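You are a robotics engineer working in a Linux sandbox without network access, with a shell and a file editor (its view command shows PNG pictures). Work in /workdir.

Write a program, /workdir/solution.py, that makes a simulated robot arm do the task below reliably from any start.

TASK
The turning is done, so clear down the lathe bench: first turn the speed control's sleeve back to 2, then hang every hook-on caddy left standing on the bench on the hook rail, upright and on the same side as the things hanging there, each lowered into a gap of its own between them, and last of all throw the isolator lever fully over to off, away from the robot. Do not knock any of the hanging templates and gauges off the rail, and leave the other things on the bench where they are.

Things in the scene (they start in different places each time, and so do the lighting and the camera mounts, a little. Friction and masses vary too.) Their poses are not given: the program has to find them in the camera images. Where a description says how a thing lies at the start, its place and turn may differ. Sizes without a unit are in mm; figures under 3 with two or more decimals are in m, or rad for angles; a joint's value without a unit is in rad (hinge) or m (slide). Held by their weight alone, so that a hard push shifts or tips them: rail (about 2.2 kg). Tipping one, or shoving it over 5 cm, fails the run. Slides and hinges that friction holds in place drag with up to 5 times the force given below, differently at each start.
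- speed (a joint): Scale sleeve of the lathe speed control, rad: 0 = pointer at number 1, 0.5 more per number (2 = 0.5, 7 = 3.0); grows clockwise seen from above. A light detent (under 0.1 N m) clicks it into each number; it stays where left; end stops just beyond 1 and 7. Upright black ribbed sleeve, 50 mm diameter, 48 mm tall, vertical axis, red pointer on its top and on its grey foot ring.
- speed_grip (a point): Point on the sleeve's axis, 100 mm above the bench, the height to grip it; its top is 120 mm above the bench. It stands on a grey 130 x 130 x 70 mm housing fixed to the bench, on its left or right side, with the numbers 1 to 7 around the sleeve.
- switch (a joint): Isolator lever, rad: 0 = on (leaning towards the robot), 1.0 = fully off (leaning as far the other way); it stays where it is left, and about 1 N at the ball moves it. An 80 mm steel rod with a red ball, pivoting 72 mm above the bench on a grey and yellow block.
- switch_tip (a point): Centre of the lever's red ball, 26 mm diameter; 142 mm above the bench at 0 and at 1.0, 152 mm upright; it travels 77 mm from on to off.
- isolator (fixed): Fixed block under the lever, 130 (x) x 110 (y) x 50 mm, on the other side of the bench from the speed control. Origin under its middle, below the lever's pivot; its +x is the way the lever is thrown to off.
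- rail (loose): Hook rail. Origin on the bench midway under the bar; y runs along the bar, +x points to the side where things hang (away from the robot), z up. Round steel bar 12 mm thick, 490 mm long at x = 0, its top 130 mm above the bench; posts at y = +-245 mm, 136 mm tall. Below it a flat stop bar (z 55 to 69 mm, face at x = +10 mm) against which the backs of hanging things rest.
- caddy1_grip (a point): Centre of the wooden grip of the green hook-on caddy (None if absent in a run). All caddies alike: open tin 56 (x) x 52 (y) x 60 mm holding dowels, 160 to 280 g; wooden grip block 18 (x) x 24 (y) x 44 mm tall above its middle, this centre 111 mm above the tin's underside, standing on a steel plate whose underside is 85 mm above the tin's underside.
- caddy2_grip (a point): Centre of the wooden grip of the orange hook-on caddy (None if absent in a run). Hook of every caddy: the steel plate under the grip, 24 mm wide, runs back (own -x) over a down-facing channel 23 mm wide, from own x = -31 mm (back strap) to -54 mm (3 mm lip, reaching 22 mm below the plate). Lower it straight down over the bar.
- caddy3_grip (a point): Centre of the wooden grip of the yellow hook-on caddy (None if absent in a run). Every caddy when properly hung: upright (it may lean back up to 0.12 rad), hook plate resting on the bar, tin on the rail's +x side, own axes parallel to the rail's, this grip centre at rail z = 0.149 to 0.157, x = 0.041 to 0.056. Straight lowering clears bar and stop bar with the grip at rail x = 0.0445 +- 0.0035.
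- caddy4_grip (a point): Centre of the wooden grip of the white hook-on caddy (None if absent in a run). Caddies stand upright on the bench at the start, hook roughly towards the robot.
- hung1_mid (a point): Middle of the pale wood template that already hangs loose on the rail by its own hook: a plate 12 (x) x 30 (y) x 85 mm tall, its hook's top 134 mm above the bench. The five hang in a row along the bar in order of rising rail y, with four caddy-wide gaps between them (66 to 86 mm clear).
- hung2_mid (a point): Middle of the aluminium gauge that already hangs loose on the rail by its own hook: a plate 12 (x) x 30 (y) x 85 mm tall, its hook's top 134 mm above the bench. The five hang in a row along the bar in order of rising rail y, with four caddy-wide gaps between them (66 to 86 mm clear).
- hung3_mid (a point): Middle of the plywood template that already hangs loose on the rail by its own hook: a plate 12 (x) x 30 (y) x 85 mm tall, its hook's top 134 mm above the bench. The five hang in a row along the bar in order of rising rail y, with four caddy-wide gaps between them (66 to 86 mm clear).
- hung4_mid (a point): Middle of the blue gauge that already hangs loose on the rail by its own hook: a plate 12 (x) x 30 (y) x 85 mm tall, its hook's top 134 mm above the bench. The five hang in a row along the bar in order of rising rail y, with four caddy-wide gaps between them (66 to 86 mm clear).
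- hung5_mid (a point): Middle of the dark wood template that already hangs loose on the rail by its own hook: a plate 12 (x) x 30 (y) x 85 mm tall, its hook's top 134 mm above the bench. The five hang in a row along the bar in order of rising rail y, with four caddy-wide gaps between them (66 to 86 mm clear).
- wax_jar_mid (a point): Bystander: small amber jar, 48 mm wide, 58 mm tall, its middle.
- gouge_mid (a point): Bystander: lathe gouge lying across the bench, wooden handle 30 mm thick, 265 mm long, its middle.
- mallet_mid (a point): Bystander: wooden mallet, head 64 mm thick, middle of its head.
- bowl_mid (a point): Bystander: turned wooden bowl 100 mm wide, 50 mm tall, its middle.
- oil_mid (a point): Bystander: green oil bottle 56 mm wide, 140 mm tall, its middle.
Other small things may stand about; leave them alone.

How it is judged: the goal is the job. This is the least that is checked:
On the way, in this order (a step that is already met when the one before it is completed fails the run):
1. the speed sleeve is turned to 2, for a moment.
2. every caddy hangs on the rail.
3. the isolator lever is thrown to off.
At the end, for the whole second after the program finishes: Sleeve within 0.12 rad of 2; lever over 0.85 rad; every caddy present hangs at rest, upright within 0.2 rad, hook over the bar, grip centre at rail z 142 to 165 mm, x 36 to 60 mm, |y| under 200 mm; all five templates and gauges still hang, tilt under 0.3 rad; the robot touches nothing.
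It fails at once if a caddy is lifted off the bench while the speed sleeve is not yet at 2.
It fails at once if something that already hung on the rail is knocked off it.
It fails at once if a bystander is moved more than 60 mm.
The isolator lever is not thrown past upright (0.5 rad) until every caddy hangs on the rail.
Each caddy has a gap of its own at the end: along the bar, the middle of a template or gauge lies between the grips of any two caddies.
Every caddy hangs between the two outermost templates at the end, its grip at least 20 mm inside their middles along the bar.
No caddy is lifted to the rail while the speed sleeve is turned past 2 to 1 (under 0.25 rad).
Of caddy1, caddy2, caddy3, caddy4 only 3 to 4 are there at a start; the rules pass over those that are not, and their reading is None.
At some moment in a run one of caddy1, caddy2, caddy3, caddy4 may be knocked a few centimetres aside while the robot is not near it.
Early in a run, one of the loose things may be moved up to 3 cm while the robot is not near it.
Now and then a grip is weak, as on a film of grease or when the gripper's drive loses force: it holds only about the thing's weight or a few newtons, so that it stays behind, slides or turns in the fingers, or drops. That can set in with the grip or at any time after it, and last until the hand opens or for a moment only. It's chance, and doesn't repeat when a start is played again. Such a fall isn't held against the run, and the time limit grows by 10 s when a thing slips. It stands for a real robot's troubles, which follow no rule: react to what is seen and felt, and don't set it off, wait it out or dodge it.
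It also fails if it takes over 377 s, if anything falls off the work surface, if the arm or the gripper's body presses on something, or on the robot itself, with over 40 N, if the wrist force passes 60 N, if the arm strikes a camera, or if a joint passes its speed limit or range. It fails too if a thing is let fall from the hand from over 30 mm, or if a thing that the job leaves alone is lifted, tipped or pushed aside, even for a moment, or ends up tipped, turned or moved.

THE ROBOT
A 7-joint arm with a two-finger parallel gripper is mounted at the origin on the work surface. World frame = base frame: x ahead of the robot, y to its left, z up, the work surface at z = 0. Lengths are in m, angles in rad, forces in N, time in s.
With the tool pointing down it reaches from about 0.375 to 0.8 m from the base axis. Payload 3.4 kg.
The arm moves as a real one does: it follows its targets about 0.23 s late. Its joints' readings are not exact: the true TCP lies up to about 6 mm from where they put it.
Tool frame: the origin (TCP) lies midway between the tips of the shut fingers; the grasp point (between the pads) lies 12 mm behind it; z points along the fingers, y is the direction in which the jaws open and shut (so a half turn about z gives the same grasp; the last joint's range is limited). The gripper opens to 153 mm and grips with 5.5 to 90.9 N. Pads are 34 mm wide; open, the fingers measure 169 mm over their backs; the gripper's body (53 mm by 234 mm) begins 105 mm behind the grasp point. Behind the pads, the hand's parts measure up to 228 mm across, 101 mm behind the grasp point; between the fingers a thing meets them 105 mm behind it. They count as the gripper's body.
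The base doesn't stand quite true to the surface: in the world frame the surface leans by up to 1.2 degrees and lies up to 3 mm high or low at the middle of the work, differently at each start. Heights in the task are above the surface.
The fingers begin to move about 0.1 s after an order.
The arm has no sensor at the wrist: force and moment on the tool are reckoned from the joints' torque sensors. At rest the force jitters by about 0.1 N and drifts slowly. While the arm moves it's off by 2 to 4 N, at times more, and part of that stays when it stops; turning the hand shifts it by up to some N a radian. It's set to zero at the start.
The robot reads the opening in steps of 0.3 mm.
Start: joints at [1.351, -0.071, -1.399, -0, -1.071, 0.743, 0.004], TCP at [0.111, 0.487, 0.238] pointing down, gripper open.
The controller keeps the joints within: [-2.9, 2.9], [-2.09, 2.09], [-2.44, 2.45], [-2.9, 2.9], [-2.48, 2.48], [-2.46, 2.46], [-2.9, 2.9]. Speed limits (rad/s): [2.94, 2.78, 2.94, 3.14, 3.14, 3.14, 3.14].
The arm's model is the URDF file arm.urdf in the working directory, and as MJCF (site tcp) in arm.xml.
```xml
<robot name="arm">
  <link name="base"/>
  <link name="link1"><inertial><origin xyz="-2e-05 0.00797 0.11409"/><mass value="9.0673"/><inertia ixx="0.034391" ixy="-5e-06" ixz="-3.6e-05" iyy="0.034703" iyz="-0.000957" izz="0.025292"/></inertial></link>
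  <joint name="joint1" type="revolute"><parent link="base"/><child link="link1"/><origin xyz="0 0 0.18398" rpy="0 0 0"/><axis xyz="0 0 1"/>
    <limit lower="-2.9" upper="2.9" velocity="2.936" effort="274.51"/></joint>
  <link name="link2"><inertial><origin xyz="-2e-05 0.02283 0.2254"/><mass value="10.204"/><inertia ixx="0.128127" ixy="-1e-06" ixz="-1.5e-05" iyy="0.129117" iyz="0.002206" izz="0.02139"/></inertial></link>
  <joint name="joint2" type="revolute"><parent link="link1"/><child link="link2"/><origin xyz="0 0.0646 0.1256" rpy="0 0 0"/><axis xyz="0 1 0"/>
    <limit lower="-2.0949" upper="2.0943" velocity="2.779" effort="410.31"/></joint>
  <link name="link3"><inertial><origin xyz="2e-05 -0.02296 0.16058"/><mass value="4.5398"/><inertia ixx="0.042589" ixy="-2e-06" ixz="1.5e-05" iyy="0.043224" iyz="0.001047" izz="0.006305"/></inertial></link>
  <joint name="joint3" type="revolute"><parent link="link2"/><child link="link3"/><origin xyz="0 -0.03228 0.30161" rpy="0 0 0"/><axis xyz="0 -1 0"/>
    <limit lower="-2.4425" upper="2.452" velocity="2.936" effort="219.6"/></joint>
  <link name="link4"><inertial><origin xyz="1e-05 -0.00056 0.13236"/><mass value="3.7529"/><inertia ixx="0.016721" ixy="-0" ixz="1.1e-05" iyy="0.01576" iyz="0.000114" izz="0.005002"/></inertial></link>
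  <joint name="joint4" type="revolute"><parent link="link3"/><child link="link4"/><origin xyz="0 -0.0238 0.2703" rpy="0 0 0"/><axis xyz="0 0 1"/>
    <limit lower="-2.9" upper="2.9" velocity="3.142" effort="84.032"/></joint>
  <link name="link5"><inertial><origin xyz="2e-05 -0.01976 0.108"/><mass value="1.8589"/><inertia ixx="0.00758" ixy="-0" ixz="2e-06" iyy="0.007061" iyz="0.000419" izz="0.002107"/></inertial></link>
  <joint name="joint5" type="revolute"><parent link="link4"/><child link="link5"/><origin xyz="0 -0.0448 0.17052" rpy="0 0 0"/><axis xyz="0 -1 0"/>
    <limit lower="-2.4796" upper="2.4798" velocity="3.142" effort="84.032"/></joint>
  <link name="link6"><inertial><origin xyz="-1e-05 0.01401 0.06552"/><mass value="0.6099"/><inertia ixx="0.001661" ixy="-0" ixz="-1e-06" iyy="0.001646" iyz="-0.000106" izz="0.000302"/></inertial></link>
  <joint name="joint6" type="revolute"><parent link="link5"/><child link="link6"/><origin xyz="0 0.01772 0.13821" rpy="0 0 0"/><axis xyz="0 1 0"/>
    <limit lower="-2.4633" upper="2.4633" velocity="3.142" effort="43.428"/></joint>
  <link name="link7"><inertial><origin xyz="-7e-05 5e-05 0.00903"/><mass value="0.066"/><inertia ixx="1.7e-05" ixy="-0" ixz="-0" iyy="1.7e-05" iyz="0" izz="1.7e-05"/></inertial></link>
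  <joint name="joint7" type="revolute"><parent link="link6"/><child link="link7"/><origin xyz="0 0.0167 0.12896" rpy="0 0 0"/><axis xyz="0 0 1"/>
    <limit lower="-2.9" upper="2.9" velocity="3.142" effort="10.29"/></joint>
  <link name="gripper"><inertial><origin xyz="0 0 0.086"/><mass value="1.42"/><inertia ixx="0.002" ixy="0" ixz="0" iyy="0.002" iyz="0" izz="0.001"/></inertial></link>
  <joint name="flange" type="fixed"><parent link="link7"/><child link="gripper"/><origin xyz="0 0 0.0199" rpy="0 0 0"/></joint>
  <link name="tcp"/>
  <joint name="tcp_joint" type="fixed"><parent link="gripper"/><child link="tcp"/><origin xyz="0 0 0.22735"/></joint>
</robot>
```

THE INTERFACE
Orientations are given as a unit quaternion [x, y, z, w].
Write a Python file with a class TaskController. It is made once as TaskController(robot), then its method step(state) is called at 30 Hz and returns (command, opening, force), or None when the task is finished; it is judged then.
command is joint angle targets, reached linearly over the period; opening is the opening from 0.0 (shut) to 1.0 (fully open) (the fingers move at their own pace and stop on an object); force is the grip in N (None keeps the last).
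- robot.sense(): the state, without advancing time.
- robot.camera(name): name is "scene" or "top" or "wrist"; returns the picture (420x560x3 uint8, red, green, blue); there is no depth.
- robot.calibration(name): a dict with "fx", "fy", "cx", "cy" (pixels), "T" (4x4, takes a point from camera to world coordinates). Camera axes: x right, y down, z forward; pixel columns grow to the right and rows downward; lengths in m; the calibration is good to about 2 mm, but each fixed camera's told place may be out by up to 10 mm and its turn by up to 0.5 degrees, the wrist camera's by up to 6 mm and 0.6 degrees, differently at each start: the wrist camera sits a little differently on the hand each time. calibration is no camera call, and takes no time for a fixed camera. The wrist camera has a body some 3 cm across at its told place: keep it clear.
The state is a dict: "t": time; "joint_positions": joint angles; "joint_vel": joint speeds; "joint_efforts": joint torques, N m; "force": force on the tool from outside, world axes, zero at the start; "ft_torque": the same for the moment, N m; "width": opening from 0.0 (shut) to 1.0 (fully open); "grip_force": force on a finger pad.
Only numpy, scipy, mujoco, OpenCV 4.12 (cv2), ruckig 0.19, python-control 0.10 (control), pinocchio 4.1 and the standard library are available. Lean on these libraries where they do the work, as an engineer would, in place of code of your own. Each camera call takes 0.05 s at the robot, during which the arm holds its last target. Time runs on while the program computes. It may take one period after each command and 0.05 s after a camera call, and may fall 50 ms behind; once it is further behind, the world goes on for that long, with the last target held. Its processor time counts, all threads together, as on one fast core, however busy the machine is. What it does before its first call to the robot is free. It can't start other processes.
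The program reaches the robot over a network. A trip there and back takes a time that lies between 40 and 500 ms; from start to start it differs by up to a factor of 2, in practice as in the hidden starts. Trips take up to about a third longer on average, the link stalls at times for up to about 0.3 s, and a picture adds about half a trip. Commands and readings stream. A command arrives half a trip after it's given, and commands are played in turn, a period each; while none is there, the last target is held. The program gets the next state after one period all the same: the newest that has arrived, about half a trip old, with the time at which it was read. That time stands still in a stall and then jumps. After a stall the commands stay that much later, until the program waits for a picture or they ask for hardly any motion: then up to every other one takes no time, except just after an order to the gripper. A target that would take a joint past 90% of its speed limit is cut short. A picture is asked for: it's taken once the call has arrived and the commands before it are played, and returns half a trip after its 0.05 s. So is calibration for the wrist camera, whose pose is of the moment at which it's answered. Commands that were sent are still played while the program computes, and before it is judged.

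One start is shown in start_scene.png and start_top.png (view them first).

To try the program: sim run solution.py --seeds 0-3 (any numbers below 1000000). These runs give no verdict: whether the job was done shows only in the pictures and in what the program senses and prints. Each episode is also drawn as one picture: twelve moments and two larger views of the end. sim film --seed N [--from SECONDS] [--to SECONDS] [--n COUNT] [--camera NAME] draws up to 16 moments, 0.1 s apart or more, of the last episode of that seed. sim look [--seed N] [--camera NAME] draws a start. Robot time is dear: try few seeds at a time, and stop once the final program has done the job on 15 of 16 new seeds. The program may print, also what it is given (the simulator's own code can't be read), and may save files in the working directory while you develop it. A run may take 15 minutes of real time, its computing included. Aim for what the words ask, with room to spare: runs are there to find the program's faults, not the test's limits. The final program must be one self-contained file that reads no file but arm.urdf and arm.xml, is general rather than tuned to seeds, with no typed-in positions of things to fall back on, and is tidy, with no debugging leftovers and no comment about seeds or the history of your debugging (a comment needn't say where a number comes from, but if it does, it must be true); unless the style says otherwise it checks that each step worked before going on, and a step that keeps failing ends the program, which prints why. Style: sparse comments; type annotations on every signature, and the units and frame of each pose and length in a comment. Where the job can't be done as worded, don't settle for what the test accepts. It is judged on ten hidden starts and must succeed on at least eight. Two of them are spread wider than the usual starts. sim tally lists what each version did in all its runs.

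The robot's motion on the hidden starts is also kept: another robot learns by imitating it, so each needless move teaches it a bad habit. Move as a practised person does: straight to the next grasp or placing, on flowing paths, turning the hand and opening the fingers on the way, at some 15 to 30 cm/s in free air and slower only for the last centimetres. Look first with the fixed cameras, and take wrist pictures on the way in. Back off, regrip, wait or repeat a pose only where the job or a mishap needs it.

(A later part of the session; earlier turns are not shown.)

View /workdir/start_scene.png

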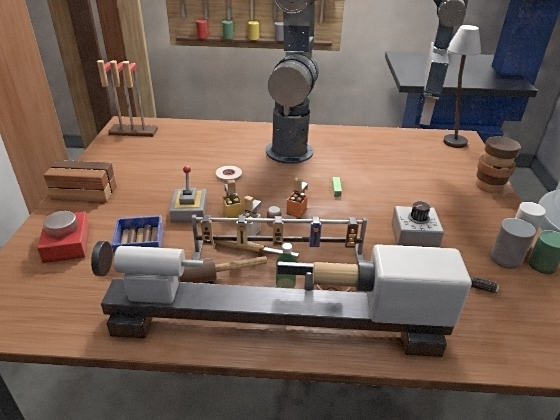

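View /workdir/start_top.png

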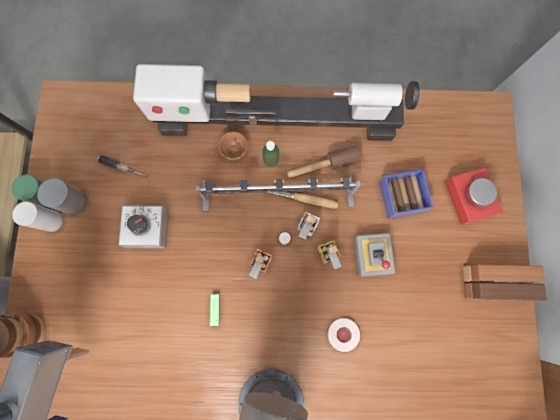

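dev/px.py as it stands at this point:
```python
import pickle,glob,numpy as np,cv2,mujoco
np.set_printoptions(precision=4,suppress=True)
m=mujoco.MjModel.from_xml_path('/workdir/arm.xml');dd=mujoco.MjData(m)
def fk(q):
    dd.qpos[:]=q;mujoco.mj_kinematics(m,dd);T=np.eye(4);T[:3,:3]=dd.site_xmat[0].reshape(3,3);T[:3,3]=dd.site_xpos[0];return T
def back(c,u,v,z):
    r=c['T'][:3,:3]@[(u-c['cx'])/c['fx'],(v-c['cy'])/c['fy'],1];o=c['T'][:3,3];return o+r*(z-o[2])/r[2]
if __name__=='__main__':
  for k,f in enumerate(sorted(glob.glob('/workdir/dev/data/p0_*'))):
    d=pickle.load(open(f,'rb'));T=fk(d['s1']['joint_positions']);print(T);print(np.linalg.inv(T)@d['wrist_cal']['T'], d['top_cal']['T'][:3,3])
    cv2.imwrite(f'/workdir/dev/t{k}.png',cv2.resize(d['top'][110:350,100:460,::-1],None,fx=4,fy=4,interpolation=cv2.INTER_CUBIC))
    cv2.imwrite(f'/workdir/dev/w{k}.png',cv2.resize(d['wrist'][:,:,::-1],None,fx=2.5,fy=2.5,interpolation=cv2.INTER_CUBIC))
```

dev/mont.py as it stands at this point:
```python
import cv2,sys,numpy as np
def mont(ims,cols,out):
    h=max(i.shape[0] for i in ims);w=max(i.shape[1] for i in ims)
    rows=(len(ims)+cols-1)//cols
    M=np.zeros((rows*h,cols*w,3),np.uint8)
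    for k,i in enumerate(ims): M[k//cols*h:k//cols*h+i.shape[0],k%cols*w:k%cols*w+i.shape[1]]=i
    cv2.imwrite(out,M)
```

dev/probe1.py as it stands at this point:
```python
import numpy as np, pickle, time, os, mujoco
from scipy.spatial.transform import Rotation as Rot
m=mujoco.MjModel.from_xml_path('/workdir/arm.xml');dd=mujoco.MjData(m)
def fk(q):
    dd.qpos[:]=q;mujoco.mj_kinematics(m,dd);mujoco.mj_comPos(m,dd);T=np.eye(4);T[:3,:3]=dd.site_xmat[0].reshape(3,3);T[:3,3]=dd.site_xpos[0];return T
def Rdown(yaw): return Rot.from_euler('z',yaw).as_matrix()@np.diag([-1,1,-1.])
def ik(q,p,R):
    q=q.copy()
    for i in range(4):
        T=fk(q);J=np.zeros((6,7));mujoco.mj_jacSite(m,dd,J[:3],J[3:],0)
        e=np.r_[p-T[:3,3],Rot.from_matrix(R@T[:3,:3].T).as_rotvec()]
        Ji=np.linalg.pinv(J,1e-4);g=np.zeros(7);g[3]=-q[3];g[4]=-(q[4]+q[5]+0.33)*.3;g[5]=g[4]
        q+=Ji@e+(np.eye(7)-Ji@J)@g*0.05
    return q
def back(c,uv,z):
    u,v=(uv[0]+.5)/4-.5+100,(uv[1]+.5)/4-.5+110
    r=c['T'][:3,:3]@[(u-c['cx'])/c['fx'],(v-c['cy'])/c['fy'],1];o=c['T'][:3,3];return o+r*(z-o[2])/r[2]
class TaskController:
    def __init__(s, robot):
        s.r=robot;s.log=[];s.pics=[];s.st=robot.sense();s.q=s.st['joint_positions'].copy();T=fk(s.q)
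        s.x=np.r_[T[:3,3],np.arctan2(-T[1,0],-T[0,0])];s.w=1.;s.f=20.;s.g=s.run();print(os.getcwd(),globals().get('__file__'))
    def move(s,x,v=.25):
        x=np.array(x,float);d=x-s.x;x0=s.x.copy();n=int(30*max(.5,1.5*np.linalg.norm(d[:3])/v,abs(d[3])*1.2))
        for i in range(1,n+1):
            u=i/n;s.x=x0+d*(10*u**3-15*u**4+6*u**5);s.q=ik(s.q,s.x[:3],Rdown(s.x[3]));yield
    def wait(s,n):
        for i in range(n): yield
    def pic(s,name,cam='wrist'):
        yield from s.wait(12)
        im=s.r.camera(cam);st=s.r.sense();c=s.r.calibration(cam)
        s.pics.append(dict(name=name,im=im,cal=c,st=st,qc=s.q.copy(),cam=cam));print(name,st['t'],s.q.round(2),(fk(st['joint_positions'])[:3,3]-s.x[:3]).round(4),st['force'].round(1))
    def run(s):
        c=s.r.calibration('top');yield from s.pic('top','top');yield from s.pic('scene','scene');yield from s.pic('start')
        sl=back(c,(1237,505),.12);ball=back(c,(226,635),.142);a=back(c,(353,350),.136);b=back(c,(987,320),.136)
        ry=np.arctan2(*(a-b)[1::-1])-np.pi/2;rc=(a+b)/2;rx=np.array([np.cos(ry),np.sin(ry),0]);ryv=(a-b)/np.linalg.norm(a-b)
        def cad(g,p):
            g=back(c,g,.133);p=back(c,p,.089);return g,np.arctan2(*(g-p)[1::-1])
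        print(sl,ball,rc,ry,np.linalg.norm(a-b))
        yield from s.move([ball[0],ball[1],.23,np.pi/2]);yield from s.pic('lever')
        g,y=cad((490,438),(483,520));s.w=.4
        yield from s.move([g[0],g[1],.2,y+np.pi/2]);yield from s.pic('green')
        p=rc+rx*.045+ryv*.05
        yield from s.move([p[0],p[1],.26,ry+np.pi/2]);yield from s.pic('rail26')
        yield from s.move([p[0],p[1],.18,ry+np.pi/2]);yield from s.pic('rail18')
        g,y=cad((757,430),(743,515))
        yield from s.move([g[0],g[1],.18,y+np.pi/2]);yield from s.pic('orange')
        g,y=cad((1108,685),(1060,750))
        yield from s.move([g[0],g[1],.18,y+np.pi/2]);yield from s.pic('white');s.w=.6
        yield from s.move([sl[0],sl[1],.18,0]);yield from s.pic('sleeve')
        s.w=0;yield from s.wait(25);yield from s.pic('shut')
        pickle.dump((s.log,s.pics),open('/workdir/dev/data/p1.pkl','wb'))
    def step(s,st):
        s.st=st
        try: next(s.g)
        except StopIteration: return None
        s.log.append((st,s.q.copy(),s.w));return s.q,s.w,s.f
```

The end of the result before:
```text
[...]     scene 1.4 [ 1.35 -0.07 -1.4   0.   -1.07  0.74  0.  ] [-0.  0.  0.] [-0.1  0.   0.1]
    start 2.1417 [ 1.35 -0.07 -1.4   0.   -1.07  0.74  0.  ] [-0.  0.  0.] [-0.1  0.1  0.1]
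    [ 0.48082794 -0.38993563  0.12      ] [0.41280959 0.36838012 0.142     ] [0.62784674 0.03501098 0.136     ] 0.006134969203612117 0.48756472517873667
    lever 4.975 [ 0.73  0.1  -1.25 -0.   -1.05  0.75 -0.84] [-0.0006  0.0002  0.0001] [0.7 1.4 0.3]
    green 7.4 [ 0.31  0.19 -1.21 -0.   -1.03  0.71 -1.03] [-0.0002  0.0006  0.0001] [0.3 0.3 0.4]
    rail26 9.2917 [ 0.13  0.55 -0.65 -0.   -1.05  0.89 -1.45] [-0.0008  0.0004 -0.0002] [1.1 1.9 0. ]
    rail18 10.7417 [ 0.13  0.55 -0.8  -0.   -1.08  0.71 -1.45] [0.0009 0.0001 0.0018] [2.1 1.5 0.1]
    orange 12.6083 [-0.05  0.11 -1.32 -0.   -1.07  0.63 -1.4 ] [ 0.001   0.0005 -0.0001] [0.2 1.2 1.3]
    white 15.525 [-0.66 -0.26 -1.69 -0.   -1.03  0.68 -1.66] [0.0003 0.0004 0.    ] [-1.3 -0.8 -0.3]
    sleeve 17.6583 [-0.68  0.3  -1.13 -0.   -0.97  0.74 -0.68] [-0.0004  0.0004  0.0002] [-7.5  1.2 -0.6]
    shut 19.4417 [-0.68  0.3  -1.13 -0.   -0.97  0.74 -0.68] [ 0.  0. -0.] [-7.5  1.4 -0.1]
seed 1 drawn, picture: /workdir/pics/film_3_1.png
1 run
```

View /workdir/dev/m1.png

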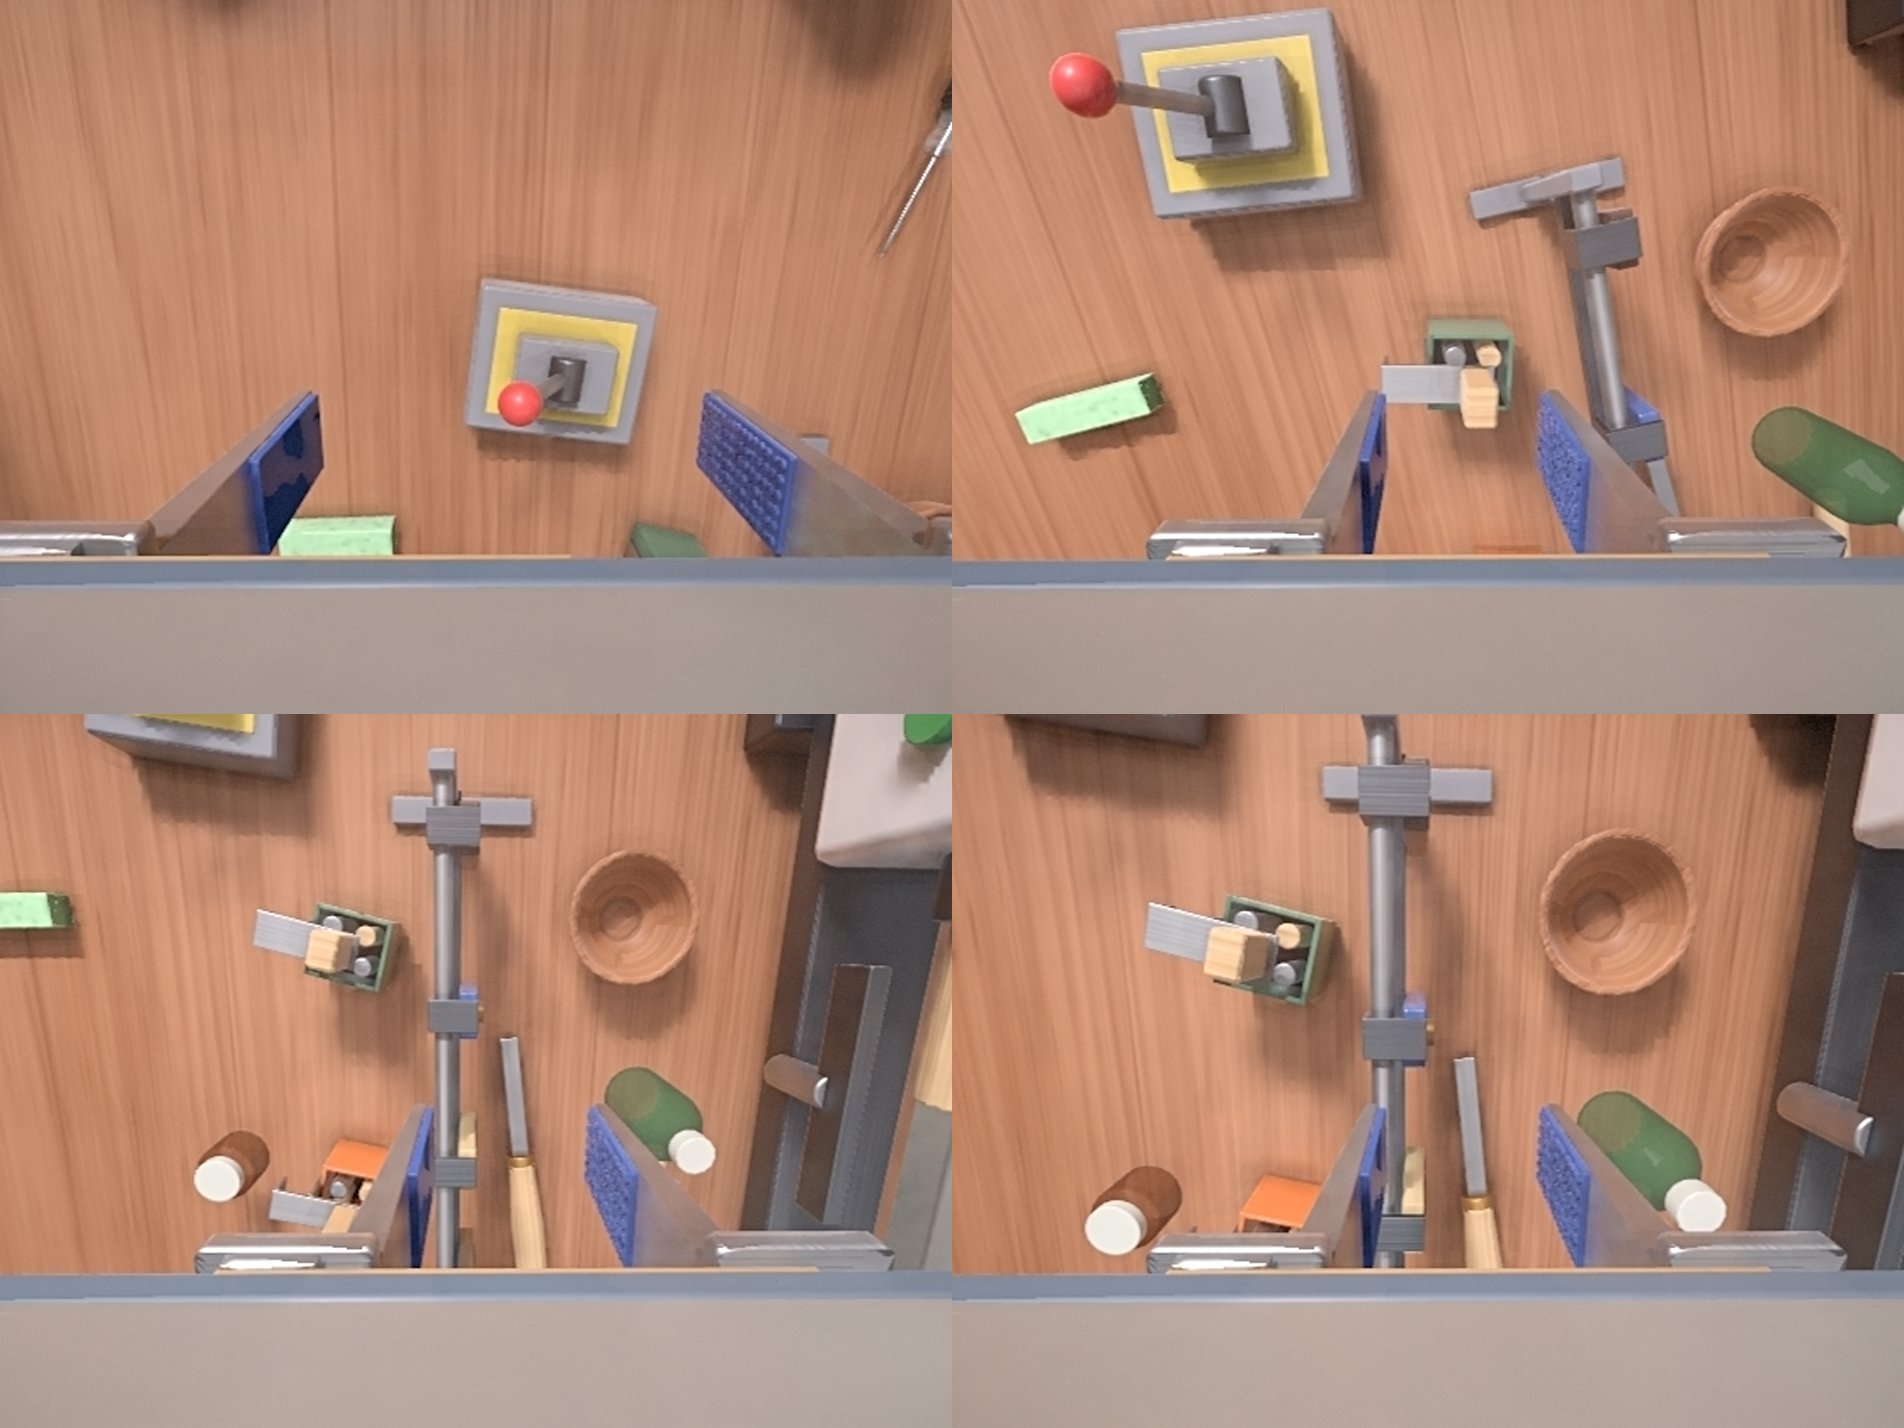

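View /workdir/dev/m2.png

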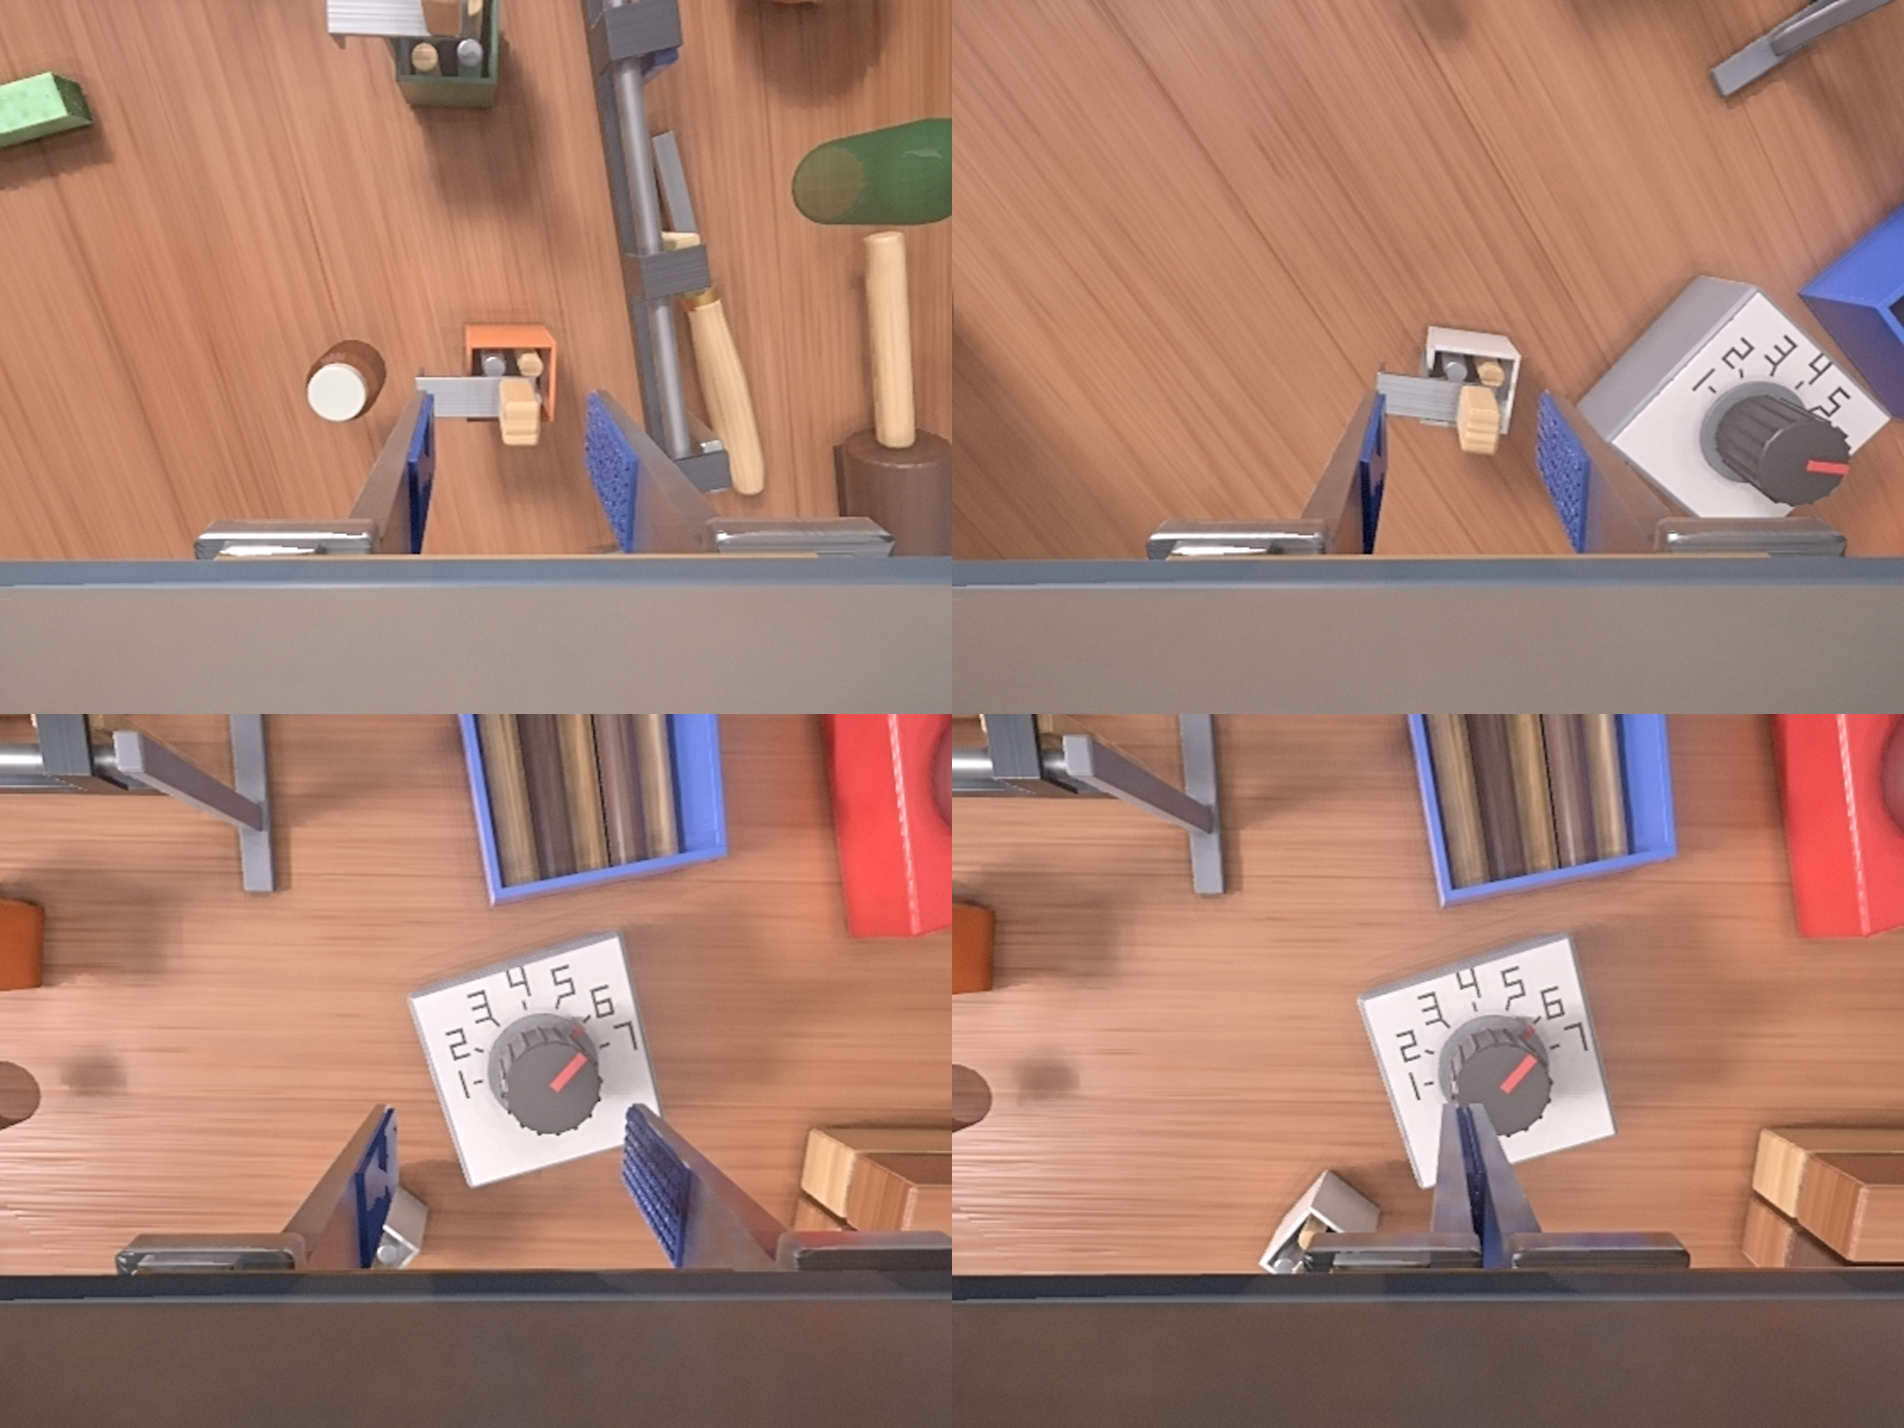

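```bash
cd /workdir/dev; cat > a1.py <<'E'
from px import *
import matplotlib; matplotlib.use('Agg'); import matplotlib.pyplot as plt
from scipy.ndimage import map_coordinates as mc, gaussian_filter as gf
log,pics=pickle.load(open('data/p1.pkl','rb'))
P={p['name']:p for p in pics}
f,a=plt.subplots(3,2,figsize=(18,13))
def edge(im,xs,y0,y1,ch):
    g=gf(im.astype(float)@ch,(0.7,3));d=np.abs(np.gradient(g,axis=0));o=[]
    for x in xs:
        c=d[y0:y1,x];k=c[1:-1].argmax()+1;o.append(y0+k+.5*(c[k-1]-c[k+1])/(c[k-1]-2*c[k]+c[k+1]))
    return np.array(o)
xs=np.arange(5,555,4)
for n in('start','white','sleeve'): a[0,0].plot(xs,edge(P[n]['im'],xs,322,335,[1,0,0]),'.')
xs=np.arange(45,495,3);y=edge(P['top']['im'],xs,78,104,[1,0,-1]);a[0,1].plot(xs,y,'.')
t=np.array([l[0]['t'] for l in log]);pc=np.array([fk(l[1])[:3,3] for l in log]);pm=np.array([fk(l[0]['joint_positions'])[:3,3] for l in log])
a[1,0].plot(t,pc,t,pm,'--');a[1,1].plot(t,[l[0]['force'] for l in log]);a[2,0].plot(t,[l[0]['width'] for l in log],t,[l[2] for l in log],t,[l[0]['grip_force']/20 for l in log])
k=(t>9.5)&(t<11.2);a[2,1].plot(t[k],pc[k,2],'.',t[k],pm[k,2],'.')
plt.savefig('m1.png')
for p in pics[2:]: print((np.linalg.inv(fk(p['st']['joint_positions']))@p['cal']['T'])[:3].ravel())
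E
python a1.py
```

View /workdir/dev/m1.png

```text
[-0.0005  0.9678  0.2516 -0.0823 -1.     -0.0003 -0.0011  0.0162 -0.001
 -0.2516  0.9678 -0.2074]
[ 0.      0.9678  0.2516 -0.0821 -1.      0.0002 -0.0009  0.0157 -0.001
 -0.2516  0.9678 -0.2074]
[ 0.0003  0.9678  0.2517 -0.082  -1.      0.0005 -0.0007  0.0158 -0.0008
 -0.2517  0.9678 -0.2073]
[-0.001   0.9679  0.2515 -0.0824 -1.     -0.0006 -0.0019  0.0159 -0.0017
 -0.2515  0.9679 -0.2078]
[-0.0005  0.9678  0.2518 -0.0823 -1.     -0.0008  0.0007  0.0165  0.0009
 -0.2518  0.9678 -0.2061]
[ 0.0004  0.9678  0.2517 -0.0818 -1.      0.0005 -0.0005  0.0167 -0.0006
 -0.2517  0.9678 -0.2074]
[ 0.      0.9678  0.2516 -0.0821 -1.      0.0003 -0.0009  0.0162 -0.001
 -0.2516  0.9678 -0.2074]
[ 0.0002  0.9678  0.2516 -0.0827 -1.      0.0004 -0.0009  0.0159 -0.001
 -0.2516  0.9678 -0.2073]
[-0.0005  0.9678  0.2516 -0.0823 -1.     -0.0003 -0.0011  0.0162 -0.001
 -0.2516  0.9678 -0.2074]
```

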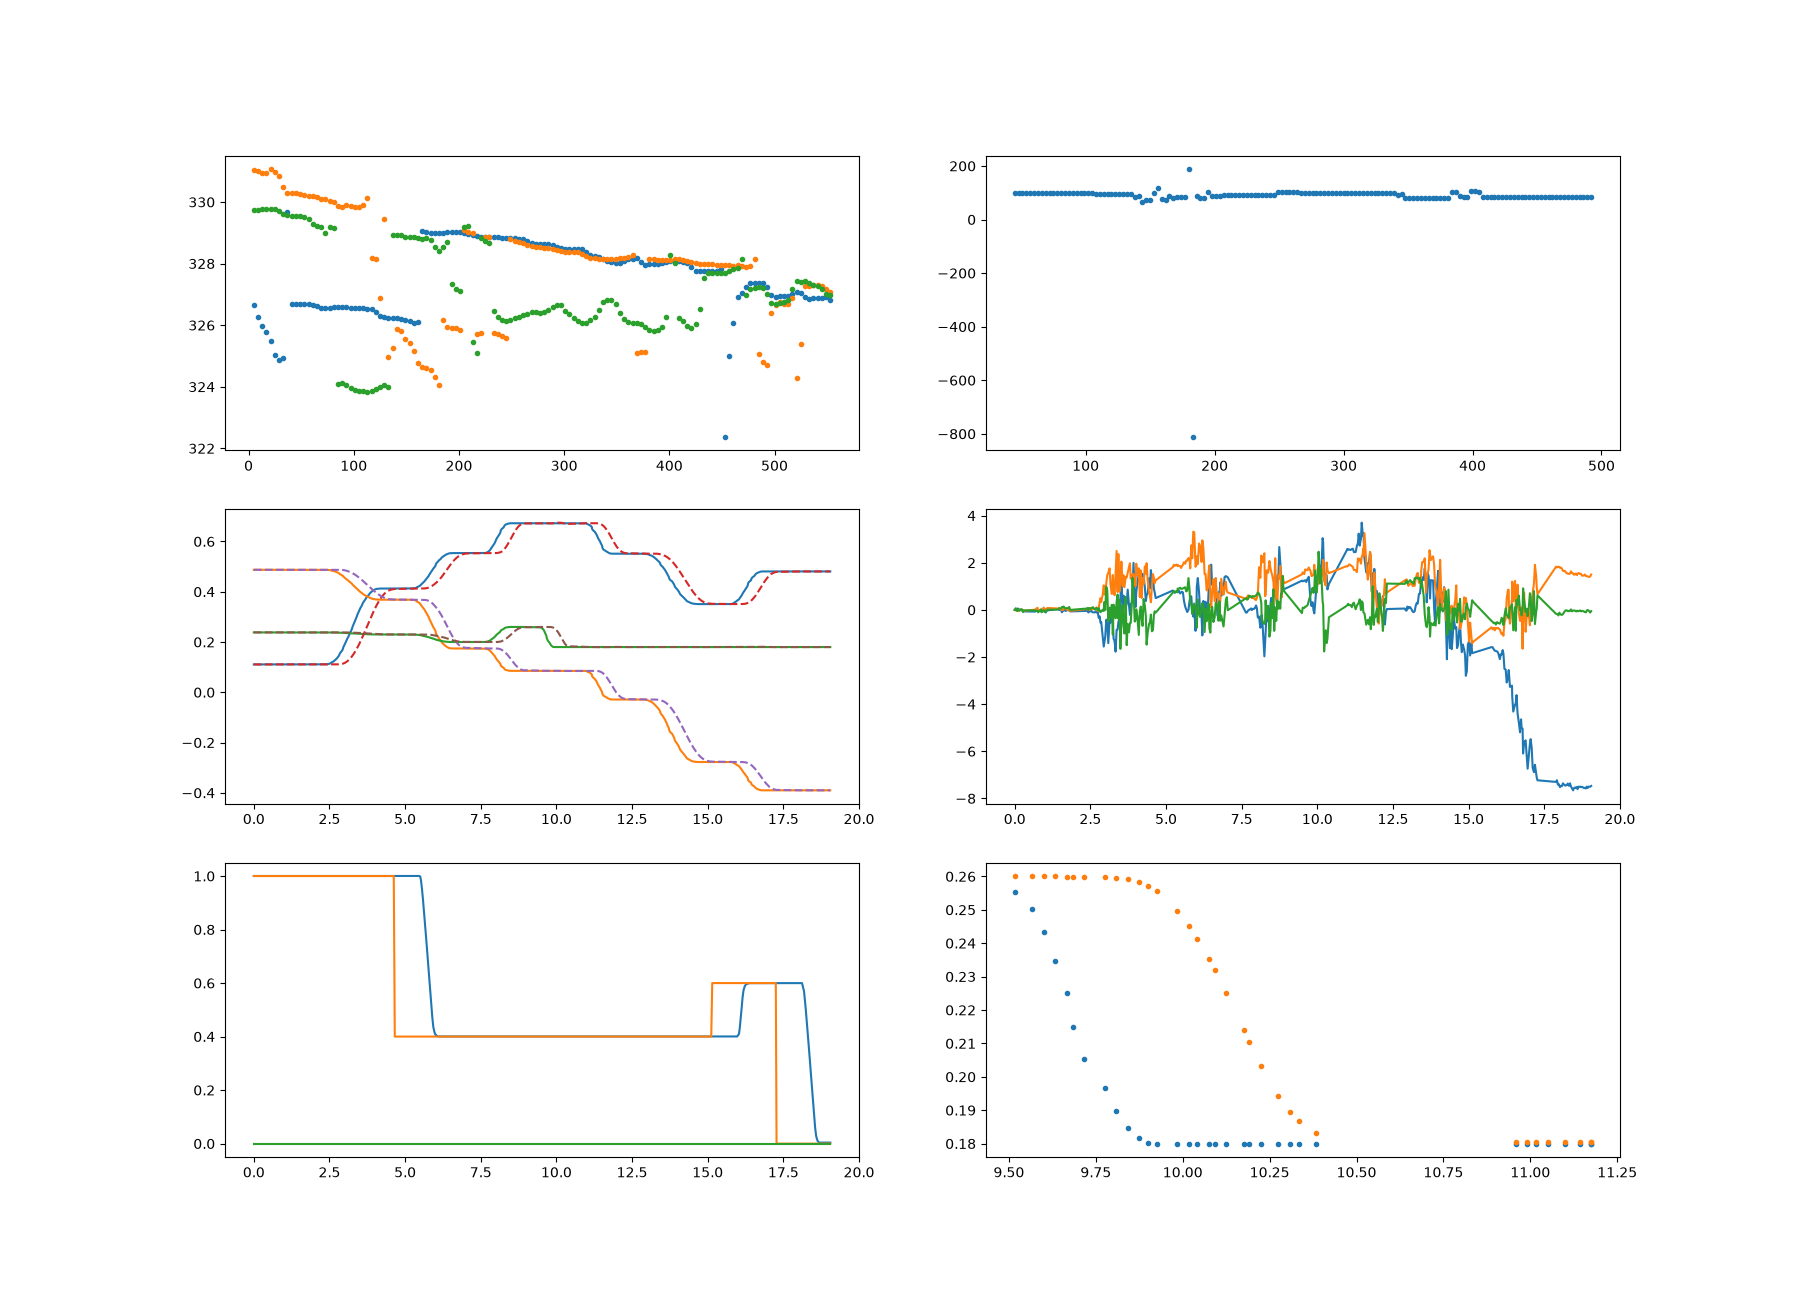

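```bash
cd /workdir; for s in $(seq 0 23); do f=$(sim look --seed $s --camera wrist | awk '{print $2}'); mv $f dev/looks/wrist_$s.png; done; cd dev; python -c "
from mont import *
ims=[]
for s in range(8):
    im=cv2.imread(f'looks/wrist_{s}.png'); ims.append(cv2.resize(np.hstack([im[215:350,120:215],im[215:350,395:490]]),None,fx=2.6,fy=2.6,interpolation=cv2.INTER_CUBIC))
mont(ims,4,'m1.png')
import pickle
log,pics=pickle.load(open('data/p1.pkl','rb'));P={p['name']:p['im'][:,:,::-1] for p in pics}
z=lambda n,x,y,w=120:cv2.resize(P[n][y:y+w,x:x+w],(720,720),interpolation=cv2.INTER_CUBIC)
mont([z('green',230,160),z('rail18',100,80),z('rail18',205,0),z('rail18',205,130),z('start',120,220),z('start',380,220)],3,'m2.png')
"
```

View /workdir/dev/m1.png

View /workdir/dev/m2.png

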